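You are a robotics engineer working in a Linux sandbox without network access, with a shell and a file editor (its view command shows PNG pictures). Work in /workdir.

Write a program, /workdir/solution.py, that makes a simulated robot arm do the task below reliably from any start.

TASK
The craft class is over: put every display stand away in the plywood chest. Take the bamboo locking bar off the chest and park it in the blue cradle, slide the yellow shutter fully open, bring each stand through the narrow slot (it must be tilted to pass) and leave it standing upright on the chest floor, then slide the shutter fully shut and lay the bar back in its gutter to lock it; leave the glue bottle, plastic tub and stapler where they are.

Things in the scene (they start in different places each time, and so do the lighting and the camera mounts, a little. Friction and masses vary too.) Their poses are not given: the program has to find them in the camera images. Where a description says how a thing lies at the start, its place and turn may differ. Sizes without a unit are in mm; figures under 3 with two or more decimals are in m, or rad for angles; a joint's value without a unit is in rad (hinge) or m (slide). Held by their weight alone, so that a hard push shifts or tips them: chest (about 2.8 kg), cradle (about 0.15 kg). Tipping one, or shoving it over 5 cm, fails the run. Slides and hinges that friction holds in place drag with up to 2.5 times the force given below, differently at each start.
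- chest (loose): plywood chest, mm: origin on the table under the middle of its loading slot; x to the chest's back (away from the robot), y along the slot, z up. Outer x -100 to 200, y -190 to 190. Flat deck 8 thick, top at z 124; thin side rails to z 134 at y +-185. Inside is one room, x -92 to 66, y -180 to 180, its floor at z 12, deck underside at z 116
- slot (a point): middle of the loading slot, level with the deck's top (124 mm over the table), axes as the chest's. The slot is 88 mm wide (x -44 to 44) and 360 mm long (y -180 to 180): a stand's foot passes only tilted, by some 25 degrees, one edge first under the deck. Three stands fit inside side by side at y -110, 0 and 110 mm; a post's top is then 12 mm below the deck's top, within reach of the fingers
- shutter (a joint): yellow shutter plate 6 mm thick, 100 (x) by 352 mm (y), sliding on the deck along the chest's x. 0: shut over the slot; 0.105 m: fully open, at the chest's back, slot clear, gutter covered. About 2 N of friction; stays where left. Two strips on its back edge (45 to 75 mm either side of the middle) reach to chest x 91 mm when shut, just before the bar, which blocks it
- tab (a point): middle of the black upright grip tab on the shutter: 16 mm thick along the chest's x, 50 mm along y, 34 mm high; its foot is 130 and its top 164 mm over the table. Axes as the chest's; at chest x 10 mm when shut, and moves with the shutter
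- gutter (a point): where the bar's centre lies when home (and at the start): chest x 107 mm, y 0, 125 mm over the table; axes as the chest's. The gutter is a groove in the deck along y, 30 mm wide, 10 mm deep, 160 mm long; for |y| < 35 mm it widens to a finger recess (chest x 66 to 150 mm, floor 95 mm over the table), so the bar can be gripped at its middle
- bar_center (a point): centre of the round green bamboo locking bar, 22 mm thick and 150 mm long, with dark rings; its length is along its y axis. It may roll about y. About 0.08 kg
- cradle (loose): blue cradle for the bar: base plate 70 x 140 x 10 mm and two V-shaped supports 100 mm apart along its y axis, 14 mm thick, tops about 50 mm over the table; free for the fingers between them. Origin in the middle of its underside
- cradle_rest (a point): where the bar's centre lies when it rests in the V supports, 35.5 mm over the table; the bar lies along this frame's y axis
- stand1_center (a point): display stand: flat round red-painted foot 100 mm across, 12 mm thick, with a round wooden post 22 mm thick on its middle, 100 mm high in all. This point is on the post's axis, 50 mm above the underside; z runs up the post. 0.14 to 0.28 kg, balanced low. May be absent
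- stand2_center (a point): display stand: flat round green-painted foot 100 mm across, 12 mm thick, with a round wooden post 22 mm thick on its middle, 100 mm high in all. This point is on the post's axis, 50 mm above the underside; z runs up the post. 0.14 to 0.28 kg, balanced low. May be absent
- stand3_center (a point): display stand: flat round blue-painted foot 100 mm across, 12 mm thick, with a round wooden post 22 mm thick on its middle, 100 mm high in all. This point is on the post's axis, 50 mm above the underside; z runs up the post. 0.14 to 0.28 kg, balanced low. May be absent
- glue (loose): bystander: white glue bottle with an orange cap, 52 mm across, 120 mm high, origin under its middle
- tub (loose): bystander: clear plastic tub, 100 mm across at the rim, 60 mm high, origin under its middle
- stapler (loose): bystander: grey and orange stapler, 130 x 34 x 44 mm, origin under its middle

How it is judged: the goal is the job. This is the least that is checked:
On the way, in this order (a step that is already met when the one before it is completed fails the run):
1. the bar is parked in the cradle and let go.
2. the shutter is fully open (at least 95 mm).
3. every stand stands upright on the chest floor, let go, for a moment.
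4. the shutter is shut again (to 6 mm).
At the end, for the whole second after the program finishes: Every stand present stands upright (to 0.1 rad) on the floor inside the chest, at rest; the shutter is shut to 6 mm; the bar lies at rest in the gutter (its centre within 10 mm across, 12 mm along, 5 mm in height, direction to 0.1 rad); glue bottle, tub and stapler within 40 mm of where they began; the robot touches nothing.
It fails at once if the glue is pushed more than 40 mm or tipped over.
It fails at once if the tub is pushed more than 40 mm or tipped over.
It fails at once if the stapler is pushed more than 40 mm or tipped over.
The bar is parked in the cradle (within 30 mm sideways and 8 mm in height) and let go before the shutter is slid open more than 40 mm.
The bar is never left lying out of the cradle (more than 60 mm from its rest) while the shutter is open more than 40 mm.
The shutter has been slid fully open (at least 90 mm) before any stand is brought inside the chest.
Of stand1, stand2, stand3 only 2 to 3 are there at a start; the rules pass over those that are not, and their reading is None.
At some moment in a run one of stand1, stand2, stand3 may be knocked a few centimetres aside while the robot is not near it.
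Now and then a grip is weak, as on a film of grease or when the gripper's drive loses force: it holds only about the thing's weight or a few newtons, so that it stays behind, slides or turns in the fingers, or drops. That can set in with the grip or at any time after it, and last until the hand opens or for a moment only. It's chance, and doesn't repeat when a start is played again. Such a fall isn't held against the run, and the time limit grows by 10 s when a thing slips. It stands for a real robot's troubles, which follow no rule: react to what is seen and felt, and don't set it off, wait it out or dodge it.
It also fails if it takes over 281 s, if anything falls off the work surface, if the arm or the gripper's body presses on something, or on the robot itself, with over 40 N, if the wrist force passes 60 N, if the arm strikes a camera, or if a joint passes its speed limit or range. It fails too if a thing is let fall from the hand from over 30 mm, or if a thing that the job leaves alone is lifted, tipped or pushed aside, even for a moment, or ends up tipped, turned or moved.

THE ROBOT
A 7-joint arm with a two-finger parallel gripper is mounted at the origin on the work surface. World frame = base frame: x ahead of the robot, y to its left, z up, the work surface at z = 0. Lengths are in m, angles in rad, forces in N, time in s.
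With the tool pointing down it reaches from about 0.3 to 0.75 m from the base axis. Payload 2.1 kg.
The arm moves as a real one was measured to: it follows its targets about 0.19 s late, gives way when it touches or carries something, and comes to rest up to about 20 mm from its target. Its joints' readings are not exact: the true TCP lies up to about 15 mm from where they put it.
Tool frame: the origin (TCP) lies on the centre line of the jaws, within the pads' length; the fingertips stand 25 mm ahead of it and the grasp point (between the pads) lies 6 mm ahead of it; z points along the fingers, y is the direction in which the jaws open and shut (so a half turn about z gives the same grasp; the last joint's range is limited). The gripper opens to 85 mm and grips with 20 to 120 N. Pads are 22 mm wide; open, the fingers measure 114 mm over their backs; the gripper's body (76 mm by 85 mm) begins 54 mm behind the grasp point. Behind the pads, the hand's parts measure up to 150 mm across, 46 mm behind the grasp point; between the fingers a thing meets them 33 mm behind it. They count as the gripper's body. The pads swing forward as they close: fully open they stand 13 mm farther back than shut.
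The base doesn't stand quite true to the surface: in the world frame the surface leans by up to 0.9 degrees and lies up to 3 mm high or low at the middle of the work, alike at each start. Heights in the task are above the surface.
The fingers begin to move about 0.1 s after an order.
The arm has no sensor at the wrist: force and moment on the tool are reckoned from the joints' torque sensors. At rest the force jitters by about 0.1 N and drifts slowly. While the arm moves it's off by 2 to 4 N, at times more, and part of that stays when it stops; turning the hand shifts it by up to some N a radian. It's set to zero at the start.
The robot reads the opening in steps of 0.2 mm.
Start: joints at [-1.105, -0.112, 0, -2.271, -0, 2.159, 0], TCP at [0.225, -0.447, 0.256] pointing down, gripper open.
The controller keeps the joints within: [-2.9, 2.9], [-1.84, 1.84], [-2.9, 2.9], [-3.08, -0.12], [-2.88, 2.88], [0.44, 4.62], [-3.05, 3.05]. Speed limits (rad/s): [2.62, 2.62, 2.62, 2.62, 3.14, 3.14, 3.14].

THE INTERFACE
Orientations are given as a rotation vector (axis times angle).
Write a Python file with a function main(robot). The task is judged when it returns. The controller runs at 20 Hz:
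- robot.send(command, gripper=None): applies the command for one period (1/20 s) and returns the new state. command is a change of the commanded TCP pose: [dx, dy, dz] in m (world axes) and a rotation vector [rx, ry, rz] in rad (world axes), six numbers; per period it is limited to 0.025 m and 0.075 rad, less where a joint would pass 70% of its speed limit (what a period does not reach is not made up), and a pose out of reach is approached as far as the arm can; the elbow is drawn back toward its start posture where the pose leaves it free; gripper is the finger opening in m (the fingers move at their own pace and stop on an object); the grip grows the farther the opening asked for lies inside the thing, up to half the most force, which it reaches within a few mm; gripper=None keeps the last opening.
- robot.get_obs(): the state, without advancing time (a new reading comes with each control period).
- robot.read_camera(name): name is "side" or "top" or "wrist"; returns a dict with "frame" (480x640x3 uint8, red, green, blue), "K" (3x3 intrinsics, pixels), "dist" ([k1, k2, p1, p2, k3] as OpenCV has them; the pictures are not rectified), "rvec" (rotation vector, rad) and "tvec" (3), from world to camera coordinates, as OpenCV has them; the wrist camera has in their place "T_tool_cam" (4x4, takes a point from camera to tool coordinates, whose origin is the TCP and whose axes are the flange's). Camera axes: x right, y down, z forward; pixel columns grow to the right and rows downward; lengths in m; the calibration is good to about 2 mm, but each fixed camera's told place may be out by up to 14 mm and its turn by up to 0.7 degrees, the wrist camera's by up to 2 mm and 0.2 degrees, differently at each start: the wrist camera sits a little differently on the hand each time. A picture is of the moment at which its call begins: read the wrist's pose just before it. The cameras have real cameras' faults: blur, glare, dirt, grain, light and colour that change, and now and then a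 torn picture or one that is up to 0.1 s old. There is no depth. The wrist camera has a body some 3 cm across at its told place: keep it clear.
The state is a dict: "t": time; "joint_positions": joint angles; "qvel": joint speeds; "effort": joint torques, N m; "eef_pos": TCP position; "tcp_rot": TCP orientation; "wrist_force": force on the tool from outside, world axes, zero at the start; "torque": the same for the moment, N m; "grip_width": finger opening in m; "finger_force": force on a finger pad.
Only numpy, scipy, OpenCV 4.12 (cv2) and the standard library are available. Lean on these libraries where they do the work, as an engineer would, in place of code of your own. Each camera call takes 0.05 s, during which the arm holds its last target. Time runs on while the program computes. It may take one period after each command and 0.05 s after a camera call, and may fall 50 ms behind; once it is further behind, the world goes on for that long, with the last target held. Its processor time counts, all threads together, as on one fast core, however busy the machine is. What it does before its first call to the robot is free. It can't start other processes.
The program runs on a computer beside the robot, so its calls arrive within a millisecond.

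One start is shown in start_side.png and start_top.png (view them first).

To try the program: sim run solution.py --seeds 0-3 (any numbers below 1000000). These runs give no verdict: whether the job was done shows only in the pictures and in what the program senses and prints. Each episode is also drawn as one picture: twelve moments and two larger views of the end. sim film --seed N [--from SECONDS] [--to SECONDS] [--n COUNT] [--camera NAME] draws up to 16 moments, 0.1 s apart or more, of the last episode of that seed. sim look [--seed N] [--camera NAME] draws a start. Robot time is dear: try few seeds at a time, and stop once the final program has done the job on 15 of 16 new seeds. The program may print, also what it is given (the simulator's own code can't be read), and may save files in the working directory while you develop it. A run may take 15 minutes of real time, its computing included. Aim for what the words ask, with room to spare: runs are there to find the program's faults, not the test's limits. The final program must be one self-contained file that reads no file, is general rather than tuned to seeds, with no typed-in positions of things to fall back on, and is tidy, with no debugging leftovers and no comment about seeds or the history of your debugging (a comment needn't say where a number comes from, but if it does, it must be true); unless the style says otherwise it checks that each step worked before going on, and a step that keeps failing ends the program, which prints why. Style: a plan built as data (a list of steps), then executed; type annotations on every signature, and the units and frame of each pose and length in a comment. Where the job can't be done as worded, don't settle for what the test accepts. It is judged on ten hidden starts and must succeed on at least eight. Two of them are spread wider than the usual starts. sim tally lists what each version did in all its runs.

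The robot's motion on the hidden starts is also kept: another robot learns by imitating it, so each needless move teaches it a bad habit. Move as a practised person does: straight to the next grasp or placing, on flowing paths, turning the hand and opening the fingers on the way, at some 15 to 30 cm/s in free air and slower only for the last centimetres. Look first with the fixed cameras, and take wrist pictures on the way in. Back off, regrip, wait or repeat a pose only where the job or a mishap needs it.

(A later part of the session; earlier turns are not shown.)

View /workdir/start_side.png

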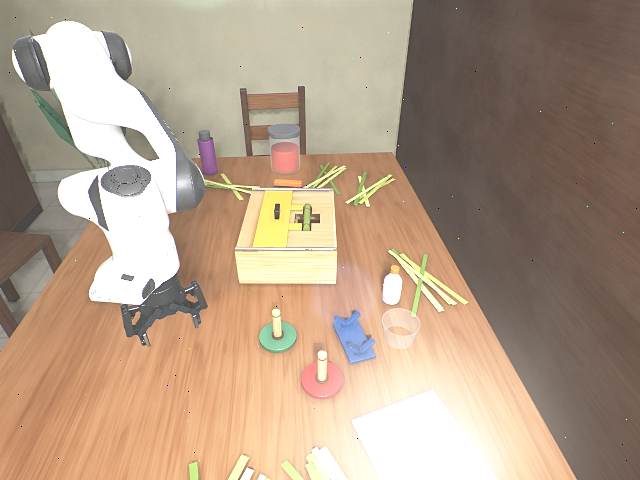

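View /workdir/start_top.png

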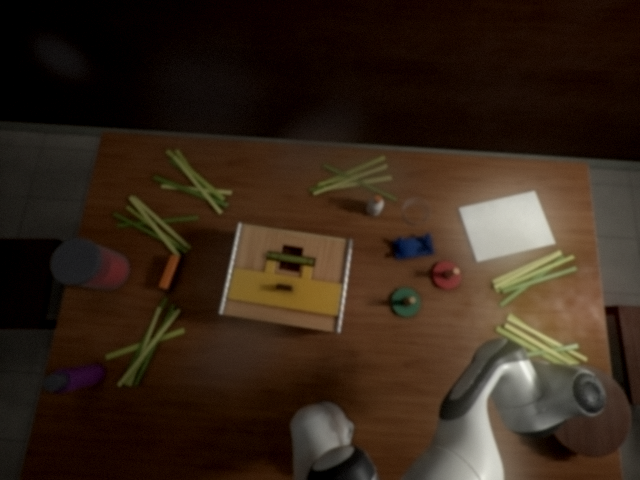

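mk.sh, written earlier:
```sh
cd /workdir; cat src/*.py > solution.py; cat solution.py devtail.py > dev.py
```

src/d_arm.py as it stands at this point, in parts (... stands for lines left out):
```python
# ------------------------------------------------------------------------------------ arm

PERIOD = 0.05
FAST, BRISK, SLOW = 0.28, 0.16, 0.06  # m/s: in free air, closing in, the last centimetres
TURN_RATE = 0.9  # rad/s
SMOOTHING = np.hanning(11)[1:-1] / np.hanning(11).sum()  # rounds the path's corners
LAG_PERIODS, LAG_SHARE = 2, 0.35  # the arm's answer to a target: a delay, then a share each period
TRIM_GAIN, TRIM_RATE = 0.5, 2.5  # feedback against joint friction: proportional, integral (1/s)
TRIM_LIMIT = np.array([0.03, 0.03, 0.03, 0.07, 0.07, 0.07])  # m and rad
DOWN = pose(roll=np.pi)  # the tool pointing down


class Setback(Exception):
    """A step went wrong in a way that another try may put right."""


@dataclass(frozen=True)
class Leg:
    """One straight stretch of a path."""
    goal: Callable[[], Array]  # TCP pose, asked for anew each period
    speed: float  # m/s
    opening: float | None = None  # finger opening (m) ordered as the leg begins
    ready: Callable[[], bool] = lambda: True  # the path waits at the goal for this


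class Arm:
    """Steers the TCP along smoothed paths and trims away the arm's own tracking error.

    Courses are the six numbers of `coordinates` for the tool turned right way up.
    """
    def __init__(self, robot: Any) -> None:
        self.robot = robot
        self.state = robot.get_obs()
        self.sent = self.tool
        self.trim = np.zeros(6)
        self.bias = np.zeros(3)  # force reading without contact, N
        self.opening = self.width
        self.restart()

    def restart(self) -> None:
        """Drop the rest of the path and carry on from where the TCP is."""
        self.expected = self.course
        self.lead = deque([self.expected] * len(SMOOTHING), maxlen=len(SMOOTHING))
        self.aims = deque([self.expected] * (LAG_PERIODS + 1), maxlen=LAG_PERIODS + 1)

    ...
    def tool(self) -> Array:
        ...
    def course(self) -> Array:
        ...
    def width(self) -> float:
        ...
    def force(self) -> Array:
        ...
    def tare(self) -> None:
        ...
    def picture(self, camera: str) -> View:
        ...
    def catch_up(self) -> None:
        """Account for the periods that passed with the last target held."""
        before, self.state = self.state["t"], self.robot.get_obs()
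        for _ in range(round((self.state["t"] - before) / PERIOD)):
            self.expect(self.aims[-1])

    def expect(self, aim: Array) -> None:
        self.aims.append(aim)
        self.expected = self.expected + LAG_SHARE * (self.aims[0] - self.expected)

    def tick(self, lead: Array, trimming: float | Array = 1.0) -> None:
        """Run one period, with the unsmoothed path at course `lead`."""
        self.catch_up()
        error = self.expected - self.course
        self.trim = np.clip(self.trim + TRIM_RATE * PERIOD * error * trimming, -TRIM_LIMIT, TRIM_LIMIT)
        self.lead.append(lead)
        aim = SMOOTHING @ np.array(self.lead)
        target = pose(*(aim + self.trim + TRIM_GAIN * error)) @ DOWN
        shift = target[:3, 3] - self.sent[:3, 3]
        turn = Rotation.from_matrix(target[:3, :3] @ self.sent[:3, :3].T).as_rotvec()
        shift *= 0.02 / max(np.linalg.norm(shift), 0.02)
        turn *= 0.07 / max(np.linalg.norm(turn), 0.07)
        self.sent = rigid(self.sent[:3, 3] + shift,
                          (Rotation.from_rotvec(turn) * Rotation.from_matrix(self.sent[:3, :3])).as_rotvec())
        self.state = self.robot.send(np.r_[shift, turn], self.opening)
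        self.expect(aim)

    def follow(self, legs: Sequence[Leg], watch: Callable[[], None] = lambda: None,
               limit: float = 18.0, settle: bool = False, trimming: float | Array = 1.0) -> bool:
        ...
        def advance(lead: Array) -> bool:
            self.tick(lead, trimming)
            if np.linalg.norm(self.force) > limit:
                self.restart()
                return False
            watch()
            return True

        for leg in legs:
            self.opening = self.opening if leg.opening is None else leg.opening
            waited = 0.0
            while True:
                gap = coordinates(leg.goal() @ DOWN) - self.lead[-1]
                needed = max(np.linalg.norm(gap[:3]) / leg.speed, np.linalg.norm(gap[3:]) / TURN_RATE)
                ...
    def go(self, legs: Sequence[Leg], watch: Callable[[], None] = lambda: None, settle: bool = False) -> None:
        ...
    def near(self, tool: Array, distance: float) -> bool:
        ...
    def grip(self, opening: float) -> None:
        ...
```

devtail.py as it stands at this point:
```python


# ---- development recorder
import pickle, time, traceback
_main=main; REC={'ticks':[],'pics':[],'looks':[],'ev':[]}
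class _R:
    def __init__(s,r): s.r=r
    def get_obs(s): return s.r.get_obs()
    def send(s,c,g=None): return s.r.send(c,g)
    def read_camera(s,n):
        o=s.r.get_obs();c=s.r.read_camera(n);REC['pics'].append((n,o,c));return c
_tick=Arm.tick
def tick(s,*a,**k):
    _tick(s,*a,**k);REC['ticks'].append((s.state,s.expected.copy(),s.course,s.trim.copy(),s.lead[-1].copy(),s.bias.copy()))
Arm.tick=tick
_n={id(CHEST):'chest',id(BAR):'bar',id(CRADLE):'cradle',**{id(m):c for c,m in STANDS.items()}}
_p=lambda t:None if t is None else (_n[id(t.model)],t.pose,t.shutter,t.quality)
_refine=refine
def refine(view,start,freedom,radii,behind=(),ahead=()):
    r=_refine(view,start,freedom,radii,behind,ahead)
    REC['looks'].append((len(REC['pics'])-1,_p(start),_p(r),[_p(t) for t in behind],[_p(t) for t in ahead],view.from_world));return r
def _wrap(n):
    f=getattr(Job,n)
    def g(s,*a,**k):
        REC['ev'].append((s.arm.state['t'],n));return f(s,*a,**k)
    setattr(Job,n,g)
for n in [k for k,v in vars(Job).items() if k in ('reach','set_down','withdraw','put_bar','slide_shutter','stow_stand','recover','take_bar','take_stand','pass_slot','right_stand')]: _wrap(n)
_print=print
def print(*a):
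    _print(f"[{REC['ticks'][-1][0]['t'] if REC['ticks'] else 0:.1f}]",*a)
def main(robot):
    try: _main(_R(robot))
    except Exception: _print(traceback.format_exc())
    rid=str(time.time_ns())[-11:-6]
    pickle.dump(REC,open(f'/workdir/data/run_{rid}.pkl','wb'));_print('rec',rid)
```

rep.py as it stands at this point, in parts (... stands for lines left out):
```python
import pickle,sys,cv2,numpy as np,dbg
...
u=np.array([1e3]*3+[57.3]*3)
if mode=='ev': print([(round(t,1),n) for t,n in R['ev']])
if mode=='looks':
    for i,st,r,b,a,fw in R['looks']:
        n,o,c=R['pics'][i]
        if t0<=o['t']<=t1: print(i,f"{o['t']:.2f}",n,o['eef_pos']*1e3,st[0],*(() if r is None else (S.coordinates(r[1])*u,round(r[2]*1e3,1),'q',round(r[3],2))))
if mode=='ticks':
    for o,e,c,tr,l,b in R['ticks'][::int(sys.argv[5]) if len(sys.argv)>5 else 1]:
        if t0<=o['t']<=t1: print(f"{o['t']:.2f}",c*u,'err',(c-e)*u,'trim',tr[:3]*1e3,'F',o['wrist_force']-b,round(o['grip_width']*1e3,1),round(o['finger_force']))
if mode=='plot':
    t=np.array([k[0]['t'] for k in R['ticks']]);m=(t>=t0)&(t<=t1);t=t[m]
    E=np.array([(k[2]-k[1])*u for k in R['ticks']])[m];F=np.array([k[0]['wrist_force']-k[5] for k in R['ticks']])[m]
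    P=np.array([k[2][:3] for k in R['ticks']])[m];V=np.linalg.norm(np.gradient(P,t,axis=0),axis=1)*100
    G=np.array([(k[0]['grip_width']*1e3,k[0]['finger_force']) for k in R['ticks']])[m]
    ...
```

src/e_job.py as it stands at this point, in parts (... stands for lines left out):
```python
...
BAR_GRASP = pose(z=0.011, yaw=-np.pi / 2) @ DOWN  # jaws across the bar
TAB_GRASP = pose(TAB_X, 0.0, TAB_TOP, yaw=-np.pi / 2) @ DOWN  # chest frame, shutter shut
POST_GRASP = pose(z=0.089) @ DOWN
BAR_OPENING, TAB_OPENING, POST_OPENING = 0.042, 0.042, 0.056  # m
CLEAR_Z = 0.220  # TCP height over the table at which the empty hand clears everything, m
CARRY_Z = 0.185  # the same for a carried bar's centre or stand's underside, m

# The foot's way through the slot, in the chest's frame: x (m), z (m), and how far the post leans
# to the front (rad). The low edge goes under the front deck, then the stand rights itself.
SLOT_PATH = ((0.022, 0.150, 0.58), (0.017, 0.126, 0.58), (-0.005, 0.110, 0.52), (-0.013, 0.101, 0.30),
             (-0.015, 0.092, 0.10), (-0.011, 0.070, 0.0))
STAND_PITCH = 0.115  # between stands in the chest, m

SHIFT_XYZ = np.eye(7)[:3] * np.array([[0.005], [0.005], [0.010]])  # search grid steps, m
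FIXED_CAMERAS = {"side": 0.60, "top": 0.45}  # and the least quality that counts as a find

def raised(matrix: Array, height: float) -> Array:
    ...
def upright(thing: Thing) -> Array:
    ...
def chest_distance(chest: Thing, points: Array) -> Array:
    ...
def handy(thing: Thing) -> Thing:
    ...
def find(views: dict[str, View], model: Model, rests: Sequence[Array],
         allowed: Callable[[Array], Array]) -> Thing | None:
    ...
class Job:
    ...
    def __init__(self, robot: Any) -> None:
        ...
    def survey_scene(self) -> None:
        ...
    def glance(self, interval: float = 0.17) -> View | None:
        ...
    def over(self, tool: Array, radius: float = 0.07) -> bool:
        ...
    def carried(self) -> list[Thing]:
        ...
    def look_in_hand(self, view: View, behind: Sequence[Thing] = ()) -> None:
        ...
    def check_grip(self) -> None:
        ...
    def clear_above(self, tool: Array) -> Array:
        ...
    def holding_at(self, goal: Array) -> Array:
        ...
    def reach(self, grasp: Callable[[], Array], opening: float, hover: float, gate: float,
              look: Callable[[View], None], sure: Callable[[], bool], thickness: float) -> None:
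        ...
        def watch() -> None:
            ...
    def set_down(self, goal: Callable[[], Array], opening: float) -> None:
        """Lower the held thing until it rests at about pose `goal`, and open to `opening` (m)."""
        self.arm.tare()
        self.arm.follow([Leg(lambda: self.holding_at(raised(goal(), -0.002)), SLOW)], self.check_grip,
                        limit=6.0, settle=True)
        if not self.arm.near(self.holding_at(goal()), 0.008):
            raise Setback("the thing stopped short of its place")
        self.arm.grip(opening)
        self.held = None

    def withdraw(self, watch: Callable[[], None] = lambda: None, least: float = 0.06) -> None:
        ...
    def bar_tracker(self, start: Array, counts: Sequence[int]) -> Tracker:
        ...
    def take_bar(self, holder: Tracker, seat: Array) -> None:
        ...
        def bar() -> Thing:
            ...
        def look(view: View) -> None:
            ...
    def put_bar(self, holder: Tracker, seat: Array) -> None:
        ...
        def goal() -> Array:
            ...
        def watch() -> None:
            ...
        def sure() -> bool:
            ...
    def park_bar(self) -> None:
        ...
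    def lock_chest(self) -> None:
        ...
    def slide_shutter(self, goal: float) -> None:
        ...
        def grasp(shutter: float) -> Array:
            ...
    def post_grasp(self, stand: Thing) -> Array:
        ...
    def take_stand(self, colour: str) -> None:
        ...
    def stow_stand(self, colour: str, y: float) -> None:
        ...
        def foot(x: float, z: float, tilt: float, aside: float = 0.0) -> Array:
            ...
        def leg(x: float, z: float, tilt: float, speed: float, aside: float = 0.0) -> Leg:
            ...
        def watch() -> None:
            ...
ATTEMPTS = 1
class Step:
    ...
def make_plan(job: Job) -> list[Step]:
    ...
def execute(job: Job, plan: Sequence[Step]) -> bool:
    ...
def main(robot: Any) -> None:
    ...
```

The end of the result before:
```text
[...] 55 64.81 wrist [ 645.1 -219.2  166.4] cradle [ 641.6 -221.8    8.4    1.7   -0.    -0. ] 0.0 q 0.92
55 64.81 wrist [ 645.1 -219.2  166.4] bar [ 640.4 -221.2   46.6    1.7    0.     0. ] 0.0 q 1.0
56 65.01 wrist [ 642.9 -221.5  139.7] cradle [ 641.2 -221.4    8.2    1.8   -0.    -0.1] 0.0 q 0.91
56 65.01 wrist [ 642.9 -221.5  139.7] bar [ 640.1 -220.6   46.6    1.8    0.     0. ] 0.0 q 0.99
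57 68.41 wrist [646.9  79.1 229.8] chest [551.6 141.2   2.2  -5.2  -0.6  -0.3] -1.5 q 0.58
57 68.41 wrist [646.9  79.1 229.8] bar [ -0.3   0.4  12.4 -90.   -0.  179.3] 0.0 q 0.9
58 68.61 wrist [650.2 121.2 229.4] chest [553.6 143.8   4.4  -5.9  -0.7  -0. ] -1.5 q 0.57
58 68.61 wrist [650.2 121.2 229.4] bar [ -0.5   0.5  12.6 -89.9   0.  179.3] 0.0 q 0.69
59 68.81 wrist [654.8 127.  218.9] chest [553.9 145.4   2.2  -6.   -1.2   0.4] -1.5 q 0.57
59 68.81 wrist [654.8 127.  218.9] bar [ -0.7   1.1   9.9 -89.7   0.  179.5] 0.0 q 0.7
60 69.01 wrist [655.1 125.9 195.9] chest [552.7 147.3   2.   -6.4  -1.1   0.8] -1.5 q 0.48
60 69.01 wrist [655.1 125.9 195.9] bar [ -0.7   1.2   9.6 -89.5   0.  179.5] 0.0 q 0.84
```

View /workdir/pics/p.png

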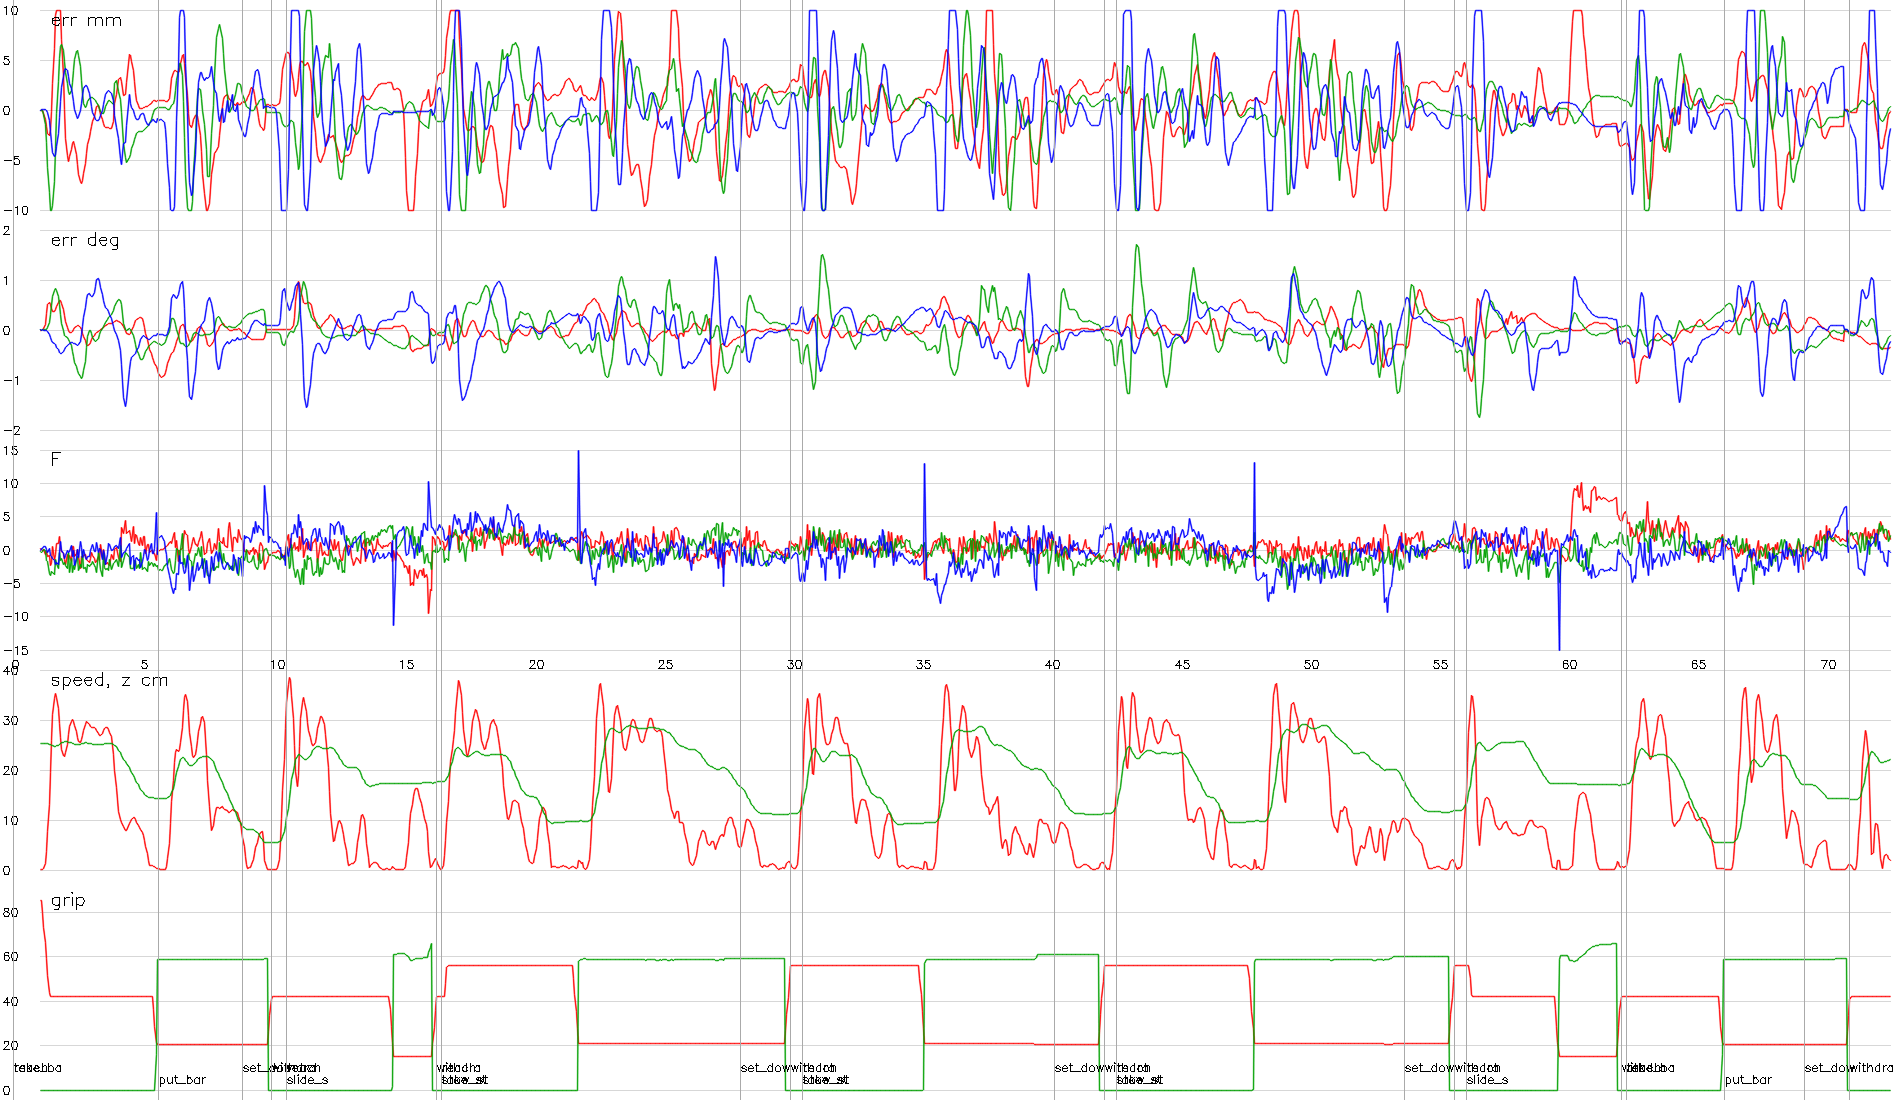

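```bash
cd /workdir; python3 rep.py 48969 pics 4,8,16,22,25,42,44,50,59
```

View /workdir/pics/w.png

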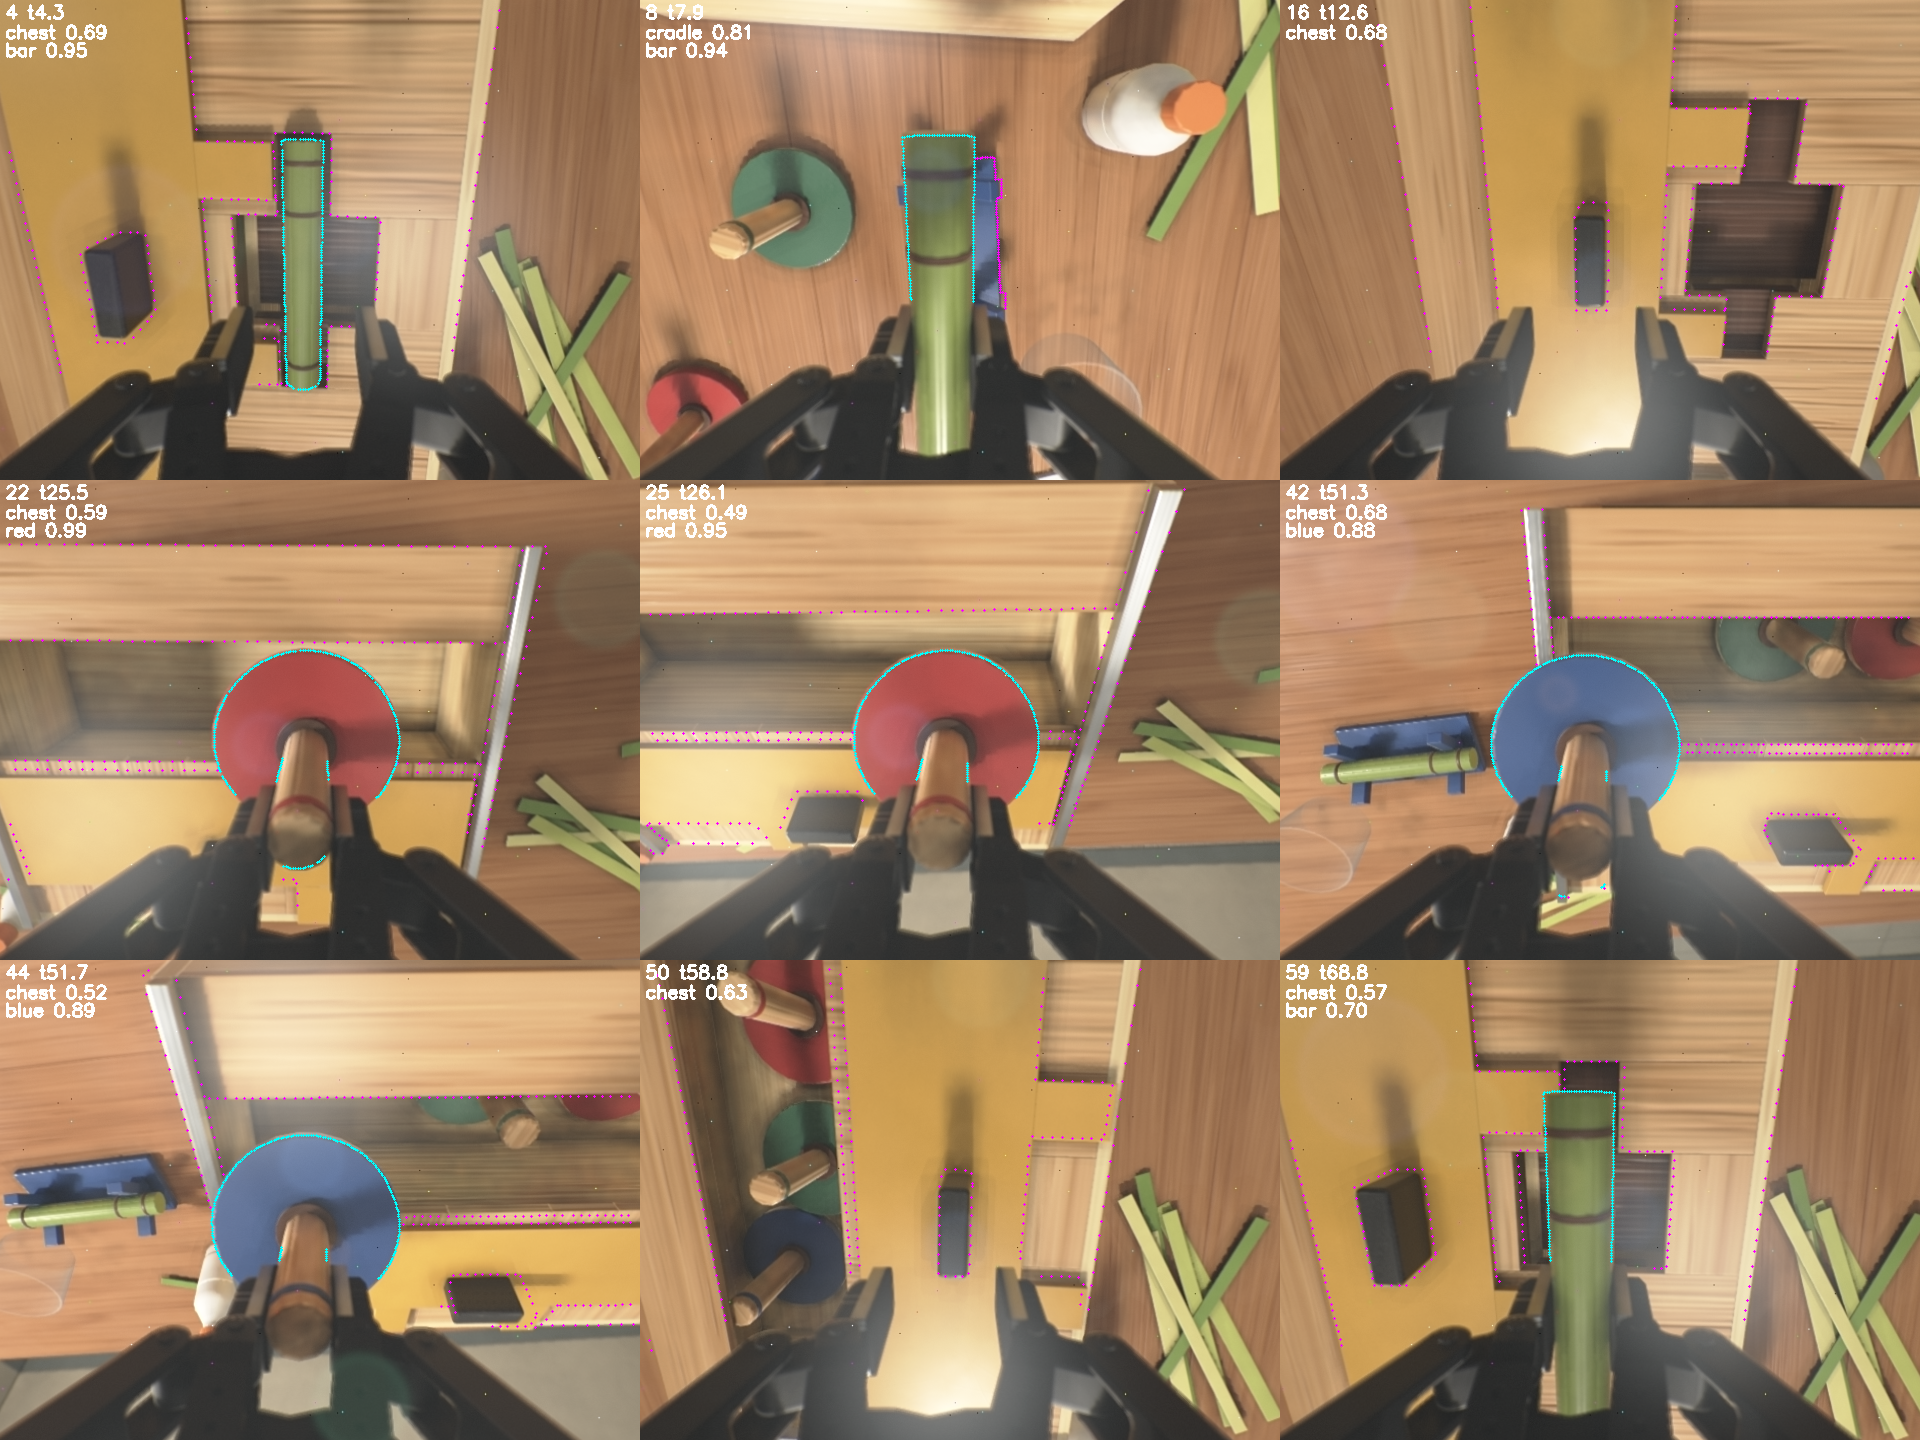

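```bash
cd /workdir; cat > ident.py <<'E'
import pickle,numpy as np
from scipy.spatial.transform import Rotation as Ro
np.set_printoptions(precision=3,suppress=True,linewidth=200)
DH=[(0,.333,0),(0,0,-1),(0,.316,1),(.0825,0,1),(-.0825,.384,-1),(0,0,1),(.088,0,1)]
def fk(q):
    T=np.eye(4);Z=[];O=[]
    for (a,d,al),t in zip(DH,q):
        A=np.eye(4);A[:3,:3]=Ro.from_euler('x',al*np.pi/2).as_matrix();A[0,3]=a
        B=np.eye(4);B[:3,:3]=Ro.from_euler('z',t).as_matrix();B[2,3]=d
        T=T@A@B;Z.append(T[:3,2]);O.append(T[:3,3])
    return T,np.array(Z),np.array(O)
def jac(o):
    T,Z,O=fk(o['joint_positions']);return np.c_[np.cross(Z,o['eef_pos']-O),Z].T
if __name__=='__main__':
  log,_=pickle.load(open('data/probe.pkl','rb'))
  for k in (0,200,500):
    o=log[k][2];T=fk(o['joint_positions'])[0];print(T[:3,:3].T@(o['eef_pos']-T[:3,3]))
  t=np.array([l[2]['t'] for l in log]);Q=np.array([l[2]['joint_positions'] for l in log])
  V=np.gradient(Q,t,axis=0);A=np.gradient(V,t,axis=0);J=np.array([jac(l[2]) for l in log])
  E=np.array([np.r_[p-o['eef_pos'],(Ro.from_rotvec(r)*Ro.from_rotvec(o['tcp_rot']).inv()).as_rotvec()] for p,r,o in log])
  W=np.array([1,1,1,.2,.2,.2])
  for w in (1e-4,.001,.003,.01):
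    z=np.zeros(7);Zs=[]
    for i in range(len(Q)):
        if i: z=np.clip(z+(Q[i]-Q[i-1])/w,-1,1)
        Zs.append(z)
    Zs=np.array(Zs)
    X=np.concatenate([J*F[:,None,:] for F in (V,A,Zs,V*0+1)],2)
    c=np.linalg.lstsq((X*W[:,None]).reshape(-1,28),(E*W).ravel(),rcond=None)[0];r=E-X@c
    print(w,r.std(0)*[1e3,1e3,1e3,57,57,57]);print(c.reshape(4,7)*np.array([1,1,1e3,1e3])[:,None])
  print(Q[::40])
E
python3 ident.py; python3 rep.py 48969 ticks 68.5 71.3 2;  python3 rep.py 48969 ticks 51.5 54 2
```

```text
[ 0.    -0.     0.255]
[-0.     0.     0.255]
[-0.    -0.     0.255]
0.0001 [4.067 2.642 3.101 0.453 0.535 0.382]
[[  0.164   0.216   0.168   0.231   0.161   0.235   0.177]
 [  0.014   0.022   0.014   0.02    0.002   0.016   0.012]
 [  1.968   2.917  -0.012   4.11    6.563  10.297  13.371]
 [-18.203 -17.197  17.923 -12.994  13.063   2.175  -8.476]]
0.001 [4.269 2.767 3.121 0.467 0.54  0.381]
[[  0.165   0.219   0.168   0.234   0.163   0.24    0.177]
 [  0.014   0.023   0.014   0.02    0.003   0.017   0.012]
 [  1.783   2.149  -0.232   2.995   6.191   9.193  13.254]
 [-17.783 -16.959  17.5   -13.309  13.268   2.234  -8.621]]
0.003 [4.449 2.877 3.123 0.476 0.548 0.405]
[[  0.164   0.221   0.17    0.237   0.165   0.243   0.178]
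 [  0.014   0.023   0.014   0.02    0.003   0.017   0.012]
 [  1.852   1.304  -0.399   2.157   5.6     8.139  12.949]
 [-17.202 -16.743  16.91  -13.488  13.52    2.752  -9.242]]
0.01 [4.472 2.886 3.12  0.49  0.604 0.414]
[[  0.163   0.221   0.171   0.236   0.166   0.243   0.179]
 [  0.014   0.024   0.014   0.021   0.004   0.018   0.013]
 [  1.902   1.341  -0.42    2.919   5.698   8.156  12.375]
 [-18.832 -16.911  18.552 -13.15   14.249   2.879  -9.363]]
[[-1.105 -0.103 -0.    -2.27  -0.     2.159 -0.   ]
 [-0.631 -0.521  0.478 -2.597  0.256  2.115  1.006]
 [-0.079  0.054  0.547 -2.056 -0.032  2.11   2.04 ]
 [ 0.205  0.166  0.262 -2.117 -0.052  2.251  2.054]
 [ 0.333  0.166  0.128 -2.114 -0.052  2.255  2.054]
 [ 0.396  0.166  0.069 -2.109 -0.039  2.255  2.054]
 [ 0.413  0.15   0.034 -2.114 -0.036  2.255  2.049]
 [ 0.018  0.083 -0.218 -2.148 -0.01   2.244  1.387]
 [-0.09   0.265 -0.106 -2.187  0.     2.43   1.385]
 [-0.266  0.098 -0.061 -2.322  0.     2.426  0.642]
 [-0.428 -0.211 -0.144 -2.49  -0.039  2.29  -0.531]
 [-0.493 -0.069 -0.082 -2.57  -0.024  2.487 -0.548]
 [-0.296 -0.499  0.143 -2.579  0.079  2.088 -0.224]
 [ 0.2   -0.273  0.348 -2.359  0.113  2.09   0.465]
 [ 0.28  -0.517  0.492 -2.874 -0.276  2.762  0.986]]
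68.51 [647.7 105.1 229.7 -94.9   0.    0.4] err [-10.    5.5  -0.7   0.2  -0.    0.4] trim [-6.1 -4.9  2.7] F [-0.4  1.6 -1.7] 20.3 59
68.61 [650.2 121.2 229.4 -95.1   0.1   0.6] err [-8.2  6.7  0.   0.3  0.   0.6] trim [-3.7 -6.5  2.9] F [-1.2  1.6 -1.5] 20.3 59
68.76 [654.4 127.6 223.  -95.4   0.1   0.4] err [-4.6 -0.7  1.9  0.3  0.1  0.4] trim [-2.1 -7.3  2.4] F [-1.5 -0.  -1. ] 20.3 59
68.91 [653.8 125.6 207.5 -95.6  -0.2  -0.7] err [-5.  -6.7  2.   0.1 -0.4 -0.7] trim [-1.  -6.6  1.9] F [ 0.2 -0.9 -0.1] 20.3 59
69.01 [655.1 125.9 195.9 -95.6  -0.2  -1. ] err [-3.6 -7.  -0.6  0.  -0.5 -1. ] trim [ 0.3 -4.8  1.7] F [-0.1 -0.8 -2.3] 20.3 59
69.16 [659.9 127.7 180.3 -95.6   0.1  -0.5] err [ 1.6 -4.9 -2.5 -0.  -0.4 -0.5] trim [ 0.4 -3.3  1.9] F [ 1.2  1.7 -3.3] 20.3 59
69.26 [660.4 128.4 173.3 -95.6   0.2  -0.4] err [ 2.2 -4.  -3.6 -0.  -0.4 -0.4] trim [-0.1 -2.2  2.6] F [-0.  -0.2 -1. ] 20.3 59
69.36 [659.6 129.1 170.4 -95.5   0.2  -0.5] err [ 1.4 -3.3 -3.1  0.1 -0.4 -0.5] trim [-0.6 -1.2  3.5] F [-3.  -1.   0.9] 20.3 59
69.46 [659.7 130.1 170.3 -95.4   0.2  -0.4] err [ 1.5 -2.4 -1.6  0.2 -0.4 -0.4] trim [-0.9 -0.4  4.2] F [ 0.2 -0.1  0.3] 20.3 59
69.56 [660.2 131.1 170.5 -95.4   0.3  -0.2] err [ 2.  -1.4 -0.5  0.2 -0.3 -0.2] trim [-1.3  0.1  4.5] F [ 0.4  0.1 -1.7] 20.3 59
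69.66 [660.5 131.7 170.5 -95.4   0.3  -0.1] err [ 2.4 -0.8  0.1  0.2 -0.3 -0.1] trim [-1.8  0.4  4.6] F [-0.2  0.6 -0.9] 20.3 59
69.76 [660.3 131.6 169.3 -95.4   0.3  -0. ] err [ 2.2 -0.9  0.8  0.2 -0.3 -0. ] trim [-2.4  0.6  4.5] F [-0.1  0.4  0.4] 20.3 59
69.86 [659.5 131.1 166.5 -95.5   0.3   0. ] err [ 1.4 -1.4  1.4  0.2 -0.3  0. ] trim [-3.   0.8  4.3] F [ 2.3  1.1 -0.5] 20.3 59
69.96 [657.9 130.8 162.3 -95.5   0.3   0.1] err [-0.2 -1.7  2.1  0.1 -0.3  0.1] trim [-3.2  1.2  3.9] F [ 0.7  1.5 -0.7] 20.3 59
70.06 [656.1 130.8 157.3 -95.6   0.4   0.1] err [-2.  -1.7  2.6  0.1 -0.2  0.1] trim [-3.   1.7  3.3] F [ 1.5 -0.1 -1.5] 20.3 59
70.16 [655.3 131.  151.7 -95.6   0.4   0. ] err [-2.8 -1.5  2.6  0.  -0.2  0. ] trim [-2.5  2.1  2.6] F [ 2.3  2.1 -0.7] 20.3 59
70.26 [655.4 131.4 145.9 -95.6   0.5  -0. ] err [-2.7 -1.1  1.5  0.  -0.2 -0. ] trim [-1.8  2.4  2. ] F [ 3.6  1.5 -1.2] 20.3 59
70.36 [656.3 131.7 142.9 -95.7   0.5   0.1] err [-1.8 -0.8  1.7 -0.1 -0.1  0.1] trim [-1.1  2.7  1.8] F [3.3 2.1 2.7] 20.3 59
70.46 [656.5 131.8 142.9 -95.8   0.6   0.1] err [-1.6 -0.7  3.3 -0.1 -0.   0.1] trim [-0.7  2.8  1.2] F [1.5 1.6 1.9] 20.3 59
70.56 [656.5 131.8 142.9 -95.8   0.6   0.1] err [-1.6 -0.7  3.9 -0.2 -0.   0.1] trim [-0.3  3.   0.4] F [1.7 1.7 2.8] 20.3 59
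70.66 [656.5 131.8 142.9 -95.8   0.6   0.1] err [-1.7 -0.7  4.2 -0.2 -0.   0.1] trim [ 0.1  3.2 -0.6] F [1.9 1.2 3.5] 20.3 59
70.76 [656.4 131.8 142.9 -95.8   0.6   0.1] err [-1.7 -0.7  4.3 -0.2 -0.1  0.1] trim [ 0.5  3.4 -1.7] F [1.7 0.8 4.4] 20.3 59
70.86 [656.5 131.8 142.8 -95.9   0.6   0.1] err [-1.7 -0.7  4.3 -0.2 -0.1  0.1] trim [ 0.9  3.6 -2.8] F [1.7 0.9 5.4] 20.3 59
70.96 [656.5 131.8 142.8 -95.9   0.6   0.1] err [ 0.  0. -0. -0.  0.  0.] trim [ 1.1  3.6 -3.3] F [1.4 0.7 6.4] 20.3 59
71.06 [656.5 131.8 142.6 -95.9   0.6   0.1] err [ 0.  -0.  -0.2 -0.  -0.   0. ] trim [ 1.1  3.6 -3.3] F [3.  0.6 0.9] 26.2 0
71.16 [656.3 131.7 141.5 -95.9   0.5   0.1] err [-0.1 -0.2 -1.4 -0.  -0.1 -0. ] trim [ 1.1  3.6 -3.3] F [2.  2.2 0.6] 40.8 0
71.26 [656.2 131.8 140.7 -95.9   0.5   0. ] err [-0.2 -0.  -2.1 -0.  -0.1 -0.1] trim [ 1.2  3.7 -2.9] F [2.3 2.1 0.3] 42.0 0
51.61 [520.5  14.  253.9  -5.7 -24.7   0.1] err [-1.7 -0.1  1.3 -0.4 -0.2  0. ] trim [-13.3  -2.4   8.3] F [-1.6 -0.1 -1.6] 20.7 59
51.71 [514.6  22.8 247.7  -5.6 -27.9   0.3] err [-5.2  3.5 -0.1 -0.4 -0.2  0.2] trim [-12.6  -2.7   8.1] F [-2.6 -2.8 -4. ] 20.7 59
51.86 [508.6  30.5 238.4  -5.6 -32.5   0.3] err [-7.5  3.7 -2.2 -0.3 -0.   0.2] trim [-11.2  -3.7   8.1] F [-0.8  0.3 -2.1] 20.7 59
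51.96 [505.4  31.3 233.8  -5.6 -34.2   0.2] err [-8.8  1.1 -3.8 -0.3  0.5  0.1] trim [-9.2 -4.5  8.8] F [ 0.  -2.2  1.1] 20.7 59
52.06 [505.   31.1 232.5  -5.6 -35.2   0. ] err [-7.3 -2.  -4.1 -0.3  0.7  0. ] trim [-7.1 -4.5  9.8] F [ 1.2 -0.4  0.5] 20.7 59
52.16 [506.3  32.9 233.8  -5.6 -35.8  -0.1] err [-4.  -3.3 -2.8 -0.4  0.8  0.1] trim [-5.4 -3.9 10.8] F [ 1.9 -0.5  0.2] 20.7 59
52.26 [507.   37.1 235.6  -5.6 -36.4  -0.2] err [-1.  -1.6  0.1 -0.3  0.6  0.2] trim [-4.6 -3.1 11.3] F [ 0.4 -1.8 -0.1] 20.7 59
52.36 [506.3  41.5 235.5  -5.4 -36.9  -0.3] err [ 0.1  1.3  3.3 -0.2  0.3  0.2] trim [-4.5 -2.9 11.1] F [ 0.8 -2.9 -0.5] 20.7 59
52.46 [503.6  43.4 231.5  -5.3 -37.1  -0.6] err [-1.   2.4  4.  -0.   0.  -0. ] trim [-4.5 -3.4 10.2] F [-0.6 -1.3  0.8] 20.7 59
52.56 [499.3  41.6 225.1  -5.2 -37.   -0.9] err [-3.4  0.3  2.8  0.1  0.  -0.4] trim [-4.1 -3.9  9.2] F [ 0.2 -0.8 -0.7] 20.7 59
52.66 [494.6  38.5 218.7  -5.2 -36.5  -1.2] err [-5.4 -3.2  1.3  0.1  0.1 -0.7] trim [-3.1 -3.7  8.6] F [-0.  -1.2 -0.8] 20.7 59
52.76 [491.9  37.7 214.6  -5.2 -36.1  -1.2] err [-4.3 -4.3  1.5  0.  -0.1 -0.7] trim [-1.7 -2.8  8.3] F [ 0.3 -3.7  0.2] 20.7 58
52.86 [490.3  38.7 211.7  -5.3 -35.7  -1. ] err [-1.9 -3.7  2.3 -0.1 -0.5 -0.4] trim [-0.8 -1.7  7.9] F [-0.3 -3.2  0.1] 20.7 59
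52.96 [487.3  40.6 208.2  -5.6 -34.6  -0.5] err [-2.  -2.1  1.6 -0.4 -1.   0.1] trim [-0.4 -0.9  7.3] F [-1.8 -1.9  0.4] 20.7 59
53.06 [481.5  41.  202.3  -6.  -31.7  -0.5] err [-7.2 -1.8 -2.4 -0.7 -0.6  0.1] trim [ 0.4 -0.5  7.2] F [-0.5 -0.9 -0.2] 20.7 59
53.16 [479.6  40.4 199.9  -6.  -27.5  -1. ] err [-10.7  -2.2  -3.8  -0.6  -0.1  -0.5] trim [2.5 0.  7.9] F [ 3.8 -2.  -7.9] 20.5 59
53.26 [483.9  40.1 200.5  -5.8 -23.1  -1.2] err [-9.7 -2.1 -2.3 -0.4  0.  -0.7] trim [5.1 0.6 8.8] F [ 2.4 -0.9 -9.4] 20.5 59
53.36 [490.4  38.9 200.7  -5.8 -18.6  -1.2] err [-7.6 -2.9 -0.8 -0.4  0.1 -0.7] trim [7.4 1.1 9.3] F [-0.3 -2.1 -5.6] 20.5 59
53.46 [499.3  38.2 201.5  -5.8 -14.9  -1. ] err [-3.6 -3.1  2.1 -0.4 -0.3 -0.5] trim [9.1 1.9 9.3] F [-1.4 -2.  -4. ] 20.5 60
53.56 [509.3  38.3 201.8  -5.7 -12.3  -0.8] err [ 1.8 -2.6  5.5 -0.3 -0.9 -0.3] trim [9.7 2.6 8.6] F [ 0.  -1.5  0.1] 20.7 60
53.66 [516.8  39.2 199.   -5.8 -10.3  -0.5] err [ 5.4 -1.3  6.8 -0.3 -1.3 -0. ] trim [8.9 3.2 7.1] F [-1.  -1.6  0.8] 20.7 60
53.76 [520.   40.4 191.7  -5.8  -8.3  -0.3] err [ 5.2  0.3  4.4 -0.3 -1.1  0.2] trim [7.5 3.4 5.5] F [ 0.1 -1.4  2. ] 20.7 60
53.86 [520.6  41.3 181.8  -5.8  -6.5  -0.1] err [ 2.9  1.5  0.7 -0.3 -0.7  0.4] trim [6.4 3.3 4.6] F [-0.1 -2.9  1. ] 20.7 60
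53.96 [521.1  41.8 171.6  -5.8  -5.3   0.1] err [ 1.5  2.3 -1.5 -0.3 -0.4  0.6] trim [5.7 2.8 4.6] F [ 2.4  0.7 -0.6] 20.7 60
```

```bash
cd /workdir; cat > ident2.py <<'E'
import pickle,numpy as np,sys,dbg
from ident import *
from scipy.signal import lfilter
S=dbg.load('a');DOWN=S.pose(roll=np.pi)
def probe():
    log,_=pickle.load(open('data/probe.pkl','rb'))
    return [(S.rigid(p,r),o) for p,r,o in log]
def run(n):
    R=pickle.load(open(f'data/run_{n}.pkl','rb'));out=[]
    for k in R['ticks']: out.append((k[6],k[0]))
    return out
def prep(L):
    U=[];O=[]
    for i,(u,o) in enumerate(L):
        if i:
            for _ in range(round((o['t']-L[i-1][1]['t'])/.05)-1): U.append(U[-1]);O.append(None)
        U.append(S.coordinates(u@DOWN));O.append(o)
    ok=np.array([o is not None for o in O]);O=[o or O[max(j for j in range(i) if O[j])] for i,o in enumerate(O)]
    Y=np.array([S.coordinates(S.rigid(o['eef_pos'],o['tcp_rot'])@DOWN) for o in O]);i=np.arange(len(Y))
    Y=np.array([np.interp(i,i[ok],y[ok]) for y in Y.T]).T
    J=[]
    for o,y in zip(O,Y):
        j=jac(o);ax=np.array([[0,0,1],S.pose(yaw=y[3])[:3,1],S.pose(yaw=y[3],pitch=y[4])[:3,0]]).T
        B=np.eye(6);B[3:,3:]=ax;J.append((np.linalg.solve(B,j),np.linalg.pinv(j)@B))
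    return np.array(U),Y,np.array([j[0] for j in J]),np.array([j[1] for j in J]),O
D=[prep(probe())]+[prep(run(n)) for n in sys.argv[1:]]
W=np.array([1,1,1,.2,.2,.2]);sc=[1e3,1e3,1e3,57,57,57]
hp=lambda x:lfilter([1,-1],[1,-.9],x,axis=0)
for v0 in (.005,.015,.04):
    Xs=[];Es=[]
    for U,Y,J,Ji,O in D:
        dU=np.diff(U,axis=0,prepend=U[:1]);sh=lambda x,k:np.r_[x[:1].repeat(k,0)*0,x[:len(x)-k]]
        F=np.stack([sh(dU,k) for k in range(12)],-1)
        qd=np.einsum('tij,tj->ti',Ji,sum(sh(dU,k) for k in (1,2,3,4))/4/.05)
        z=np.zeros(7);Z=[]
        for v in qd: z=z+(np.sign(v)-z)*min(1,abs(v)*.05/(v0*.2));Z.append(z)
        X=np.concatenate([F,J*qd[:,None],J*np.array(Z)[:,None],J*np.gradient(qd,.05,axis=0)[:,None]],2)
        Xs.append(hp(X));Es.append(hp(U-Y))
    X=np.concatenate(Xs);E=np.concatenate(Es)
    for n in (12,19,26,33):
        A=(X[...,:n]*W[:,None]).reshape(-1,n);lam=np.eye(n)[12:]*.02;lam=lam[[k for k in range(len(lam)) if not 7<=k<14]]
        c=np.linalg.lstsq(np.r_[A,lam],np.r_[(E*W).ravel(),np.zeros(len(lam))],rcond=None)[0]
        print(v0,n,(E-X[...,:n]@c).std(0)*sc)
        if n in(12,26): print('   step',1-c[:12],'\n   lag',c[12:19],'fric',c[19:26]*1e3)
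E
python3 ident2.py
```

```text
Traceback (most recent call last):
  File "/workdir/ident2.py", line 36, in <module>
    for v in qd: z=z+(np.sign(v)-z)*min(1,abs(v)*.05/(v0*.2));Z.append(z)
                                    ~~~^^^^^^^^^^^^^^^^^^^^^^
ValueError: The truth value of an array with more than one element is ambiguous. Use a.any() or a.all()
```

```bash
cd /workdir; sed -i 's/\*min(1,abs/*np.minimum(1,abs/' ident2.py; python3 ident2.py
```

```text
0.005 12 [3.514 2.189 1.631 0.228 0.341 0.3  ]
   step [ 1.09  -1.898  1.821 -1.138  2.056 -1.137  2.523 -0.118  2.782 -1.441  4.123 -0.375] 
   lag [] fric []
0.005 19 [2.836 1.552 1.465 0.202 0.292 0.321]
0.005 26 [2.643 1.628 1.468 0.194 0.267 0.292]
   step [-0.821  1.475 -0.992  0.632  1.263  0.13   0.781  1.38   1.613 -0.629  3.231 -0.011] 
   lag [-0.017  0.045 -0.039  0.035 -0.024  0.024 -0.024] fric [ 0.361 -1.108  0.002  0.387  4.388  4.771  4.316]
0.005 33 [1.959 1.574 1.559 0.179 0.233 0.314]
0.015 12 [3.514 2.189 1.631 0.228 0.341 0.3  ]
   step [ 1.09  -1.898  1.821 -1.138  2.056 -1.137  2.523 -0.118  2.782 -1.441  4.123 -0.375] 
   lag [] fric []
0.015 19 [2.836 1.552 1.465 0.202 0.292 0.321]
0.015 26 [2.586 1.622 1.493 0.187 0.258 0.276]
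   step [-0.924  1.655 -0.911  0.333  1.485  0.104  0.707  1.356  1.757 -0.776  3.307 -0.016] 
   lag [-0.018  0.047 -0.037  0.035 -0.027  0.024 -0.024] fric [ 1.047 -1.001 -0.028  1.03   5.442  6.279  7.096]
0.015 33 [1.92  1.56  1.577 0.168 0.226 0.297]
0.04 12 [3.514 2.189 1.631 0.228 0.341 0.3  ]
   step [ 1.09  -1.898  1.821 -1.138  2.056 -1.137  2.523 -0.118  2.782 -1.441  4.123 -0.375] 
   lag [] fric []
0.04 19 [2.836 1.552 1.465 0.202 0.292 0.321]
0.04 26 [2.476 1.514 1.539 0.172 0.249 0.247]
   step [-0.907  1.538 -0.731  0.406  1.266  0.3    0.664  1.298  1.665 -0.508  2.978  0.169] 
   lag [-0.017  0.049 -0.035  0.036 -0.031  0.021 -0.023] fric [ 1.869 -0.132  0.201  2.43   7.028 10.253 11.583]
0.04 33 [1.855 1.467 1.6   0.148 0.215 0.268]
```

```bash
cd /workdir; python3 - <<'E'
s=open('src/d_arm.py').read()
s=s.replace('''SMOOTHING = np.hanning(11)[1:-1] / np.hanning(11).sum()  # rounds the path's corners
LAG_PERIODS, LAG_SHARE = 2, 0.35  # the arm's answer to a target: a delay, then a share each period
TRIM_GAIN, TRIM_RATE = 0.5, 2.5  # feedback against joint friction: proportional, integral (1/s)
''','''SMOOTHING = np.hanning(14)[1:-1] / np.hanning(14).sum()  # rounds the path's corners
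# How the arm answers its targets: each one's share in its pose, oldest first, a period apart.
RESPONSE = np.array([0.0, 0.0, 0.02, 0.06, 0.12, 0.18, 0.22, 0.21, 0.14, 0.05, 0.0])
JOINT_LAG = np.array([-0.025, 0.035, -0.025, 0.04, -0.025, 0.035, -0.015])  # beyond that response, s
JOINT_DRAG = np.array([0.002, 0.002, 0.001, 0.003, 0.007, 0.010, 0.012])  # how far friction holds back, rad
DRAG_TRAVEL = 0.006  # joint travel over which friction turns round, rad
TRIM_GAIN, TRIM_RATE = 0.2, 2.5  # feedback on what error is left: proportional, integral (1/s)
''')
s=s.replace('''

class Setback''','''# The arm's links (modified Denavit-Hartenberg): length (m), twist (quarter turns), offset (m).
LINKS = [pose(x=length, roll=twist * np.pi / 2) @ pose(z=offset) for length, twist, offset in (
    (0.0, 0, 0.333), (0.0, -1, 0.0), (0.0, 1, 0.316), (0.0825, 1, 0.0), (-0.0825, -1, 0.384),
    (0.0, 1, 0.0), (0.088, 1, 0.0))]


def jacobian(joints: Array, course: Array) -> Array:
    """Derivatives of the TCP's course (see `Arm`) by the joint angles (rad)."""
    frames = [np.eye(4)]
    for link, angle in zip(LINKS, joints):
        frames.append(frames[-1] @ link @ rigid(np.zeros(3), (0.0, 0.0, angle)))
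    axes, origins = np.array(frames)[1:, :3, 2], np.array(frames)[1:, :3, 3]
    turned = pose(yaw=course[3], pitch=course[4])
    course_axes = np.c_[(0.0, 0.0, 1.0), turned[:3, 1], turned[:3, 0]]
    return np.r_[np.cross(axes, course[:3] - origins).T, np.linalg.solve(course_axes, axes.T)]


class Setback''')
s=s.replace('''        self.trim = np.zeros(6)
''','''        self.trim = np.zeros(6)
        self.drag = np.zeros(7)  # which way friction acts in each joint, -1 to 1
''')
s=s.replace('''        self.expected = self.course
        self.lead = deque([self.expected] * len(SMOOTHING), maxlen=len(SMOOTHING))
        self.aims = deque([self.expected] * (LAG_PERIODS + 1), maxlen=LAG_PERIODS + 1)
''','''        self.lead = deque([self.course] * len(SMOOTHING), maxlen=len(SMOOTHING))
        self.aims = deque([self.course] * len(RESPONSE), maxlen=len(RESPONSE))

    @property
    def expected(self) -> Array:
        return RESPONSE @ np.array(self.aims)
''')
s=s.replace('''        for _ in range(round((self.state["t"] - before) / PERIOD)):
            self.expect(self.aims[-1])

    def expect(self, aim: Array) -> None:
        self.aims.append(aim)
        self.expected = self.expected + LAG_SHARE * (self.aims[0] - self.expected)
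''','''        self.aims.extend([self.aims[-1]] * round((self.state["t"] - before) / PERIOD))
''')
s=s.replace('''        target = pose(*(aim + self.trim + TRIM_GAIN * error)) @ DOWN
''','''        rates = jacobian(self.state["joint_positions"], self.course)
        travel = np.linalg.pinv(rates) @ (aim - self.aims[-2]) / 2
        self.drag += (np.sign(travel) - self.drag) * np.minimum(np.abs(travel) / DRAG_TRAVEL, 1.0)
        allowance = rates @ (JOINT_LAG * travel / PERIOD + JOINT_DRAG * self.drag)
        target = pose(*(aim + allowance + self.trim + TRIM_GAIN * error)) @ DOWN
''')
s=s.replace("        self.expect(aim)\n","        self.aims.append(aim)\n")
s=s.replace('''    ready: Callable[[], bool] = lambda: True  # the path waits at the goal for this
''','''    ready: Callable[[], bool] = lambda: True  # the path waits at the goal for this
''')
s=s.replace('''needed = max(np.linalg.norm(gap[:3]) / leg.speed, np.linalg.norm(gap[3:]) / TURN_RATE)''','''needed = np.linalg.norm(gap * (1.0, 1.0, 1.0, YAW_ARM, TILT_ARM, TILT_ARM)) / leg.speed''')
s=s.replace("TURN_RATE = 0.9  # rad/s\n","YAW_ARM, TILT_ARM = 0.20, 0.20  # path length that a turn of the hand counts for, m/rad\n")
s=s.replace("FAST, BRISK, SLOW = 0.28,","FAST, BRISK, SLOW = 0.27,")
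open('src/d_arm.py','w').write(s)
s=open('devtail.py').read()
s=s.replace("s.bias.copy())","s.bias.copy(),s.sent.copy())");open('devtail.py','w').write(s)
s=open('rep.py').read()
s=s.replace("o,e,c,tr,l,b in","o,e,c,tr,l,b,*_ in");open('rep.py','w').write(s)
s=open('src/e_job.py').read()
s=s.replace("raised(goal(), -0.002)), SLOW)","raised(goal(), -0.008)), SLOW)").replace("self.holding_at(goal()), 0.008)","self.holding_at(goal()), 0.012)")
s=s.replace("(0.022, 0.150, 0.58), (0.017, 0.126, 0.58), (-0.005, 0.110, 0.52)","(0.022, 0.150, 0.55), (0.017, 0.126, 0.55), (-0.005, 0.110, 0.52)")
open('src/e_job.py','w').write(s)
E
sh mk.sh; sim run dev.py --seeds 3-4
```

```text
seed 3: ran (7.97 s, 0.57 s of it while the program computed)
  peaks (forces smoothed over 0.04 s; joint_speed as a share of its limit): {'wrist_N': 3.75, 'joint_speed': 0.3}
  printed:
    [6.7] park the bar in the cradle: the thing slipped out of the fingers
    [6.7] Stopping: could not park the bar in the cradle.
    rec 15169
seed 4: ran (78.73 s, 1.62 s of it while the program computed)
  peaks (forces smoothed over 0.04 s; joint_speed as a share of its limit): {'wrist_N': 11.41, 'joint_speed': 0.42}
  printed:
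    [77.4] The stands are put away and the chest is locked.
    rec 18297
seed 3 drawn, picture: /workdir/pics/film_20_3.png
seed 4 drawn, picture: /workdir/pics/film_20_4.png
2 run
```

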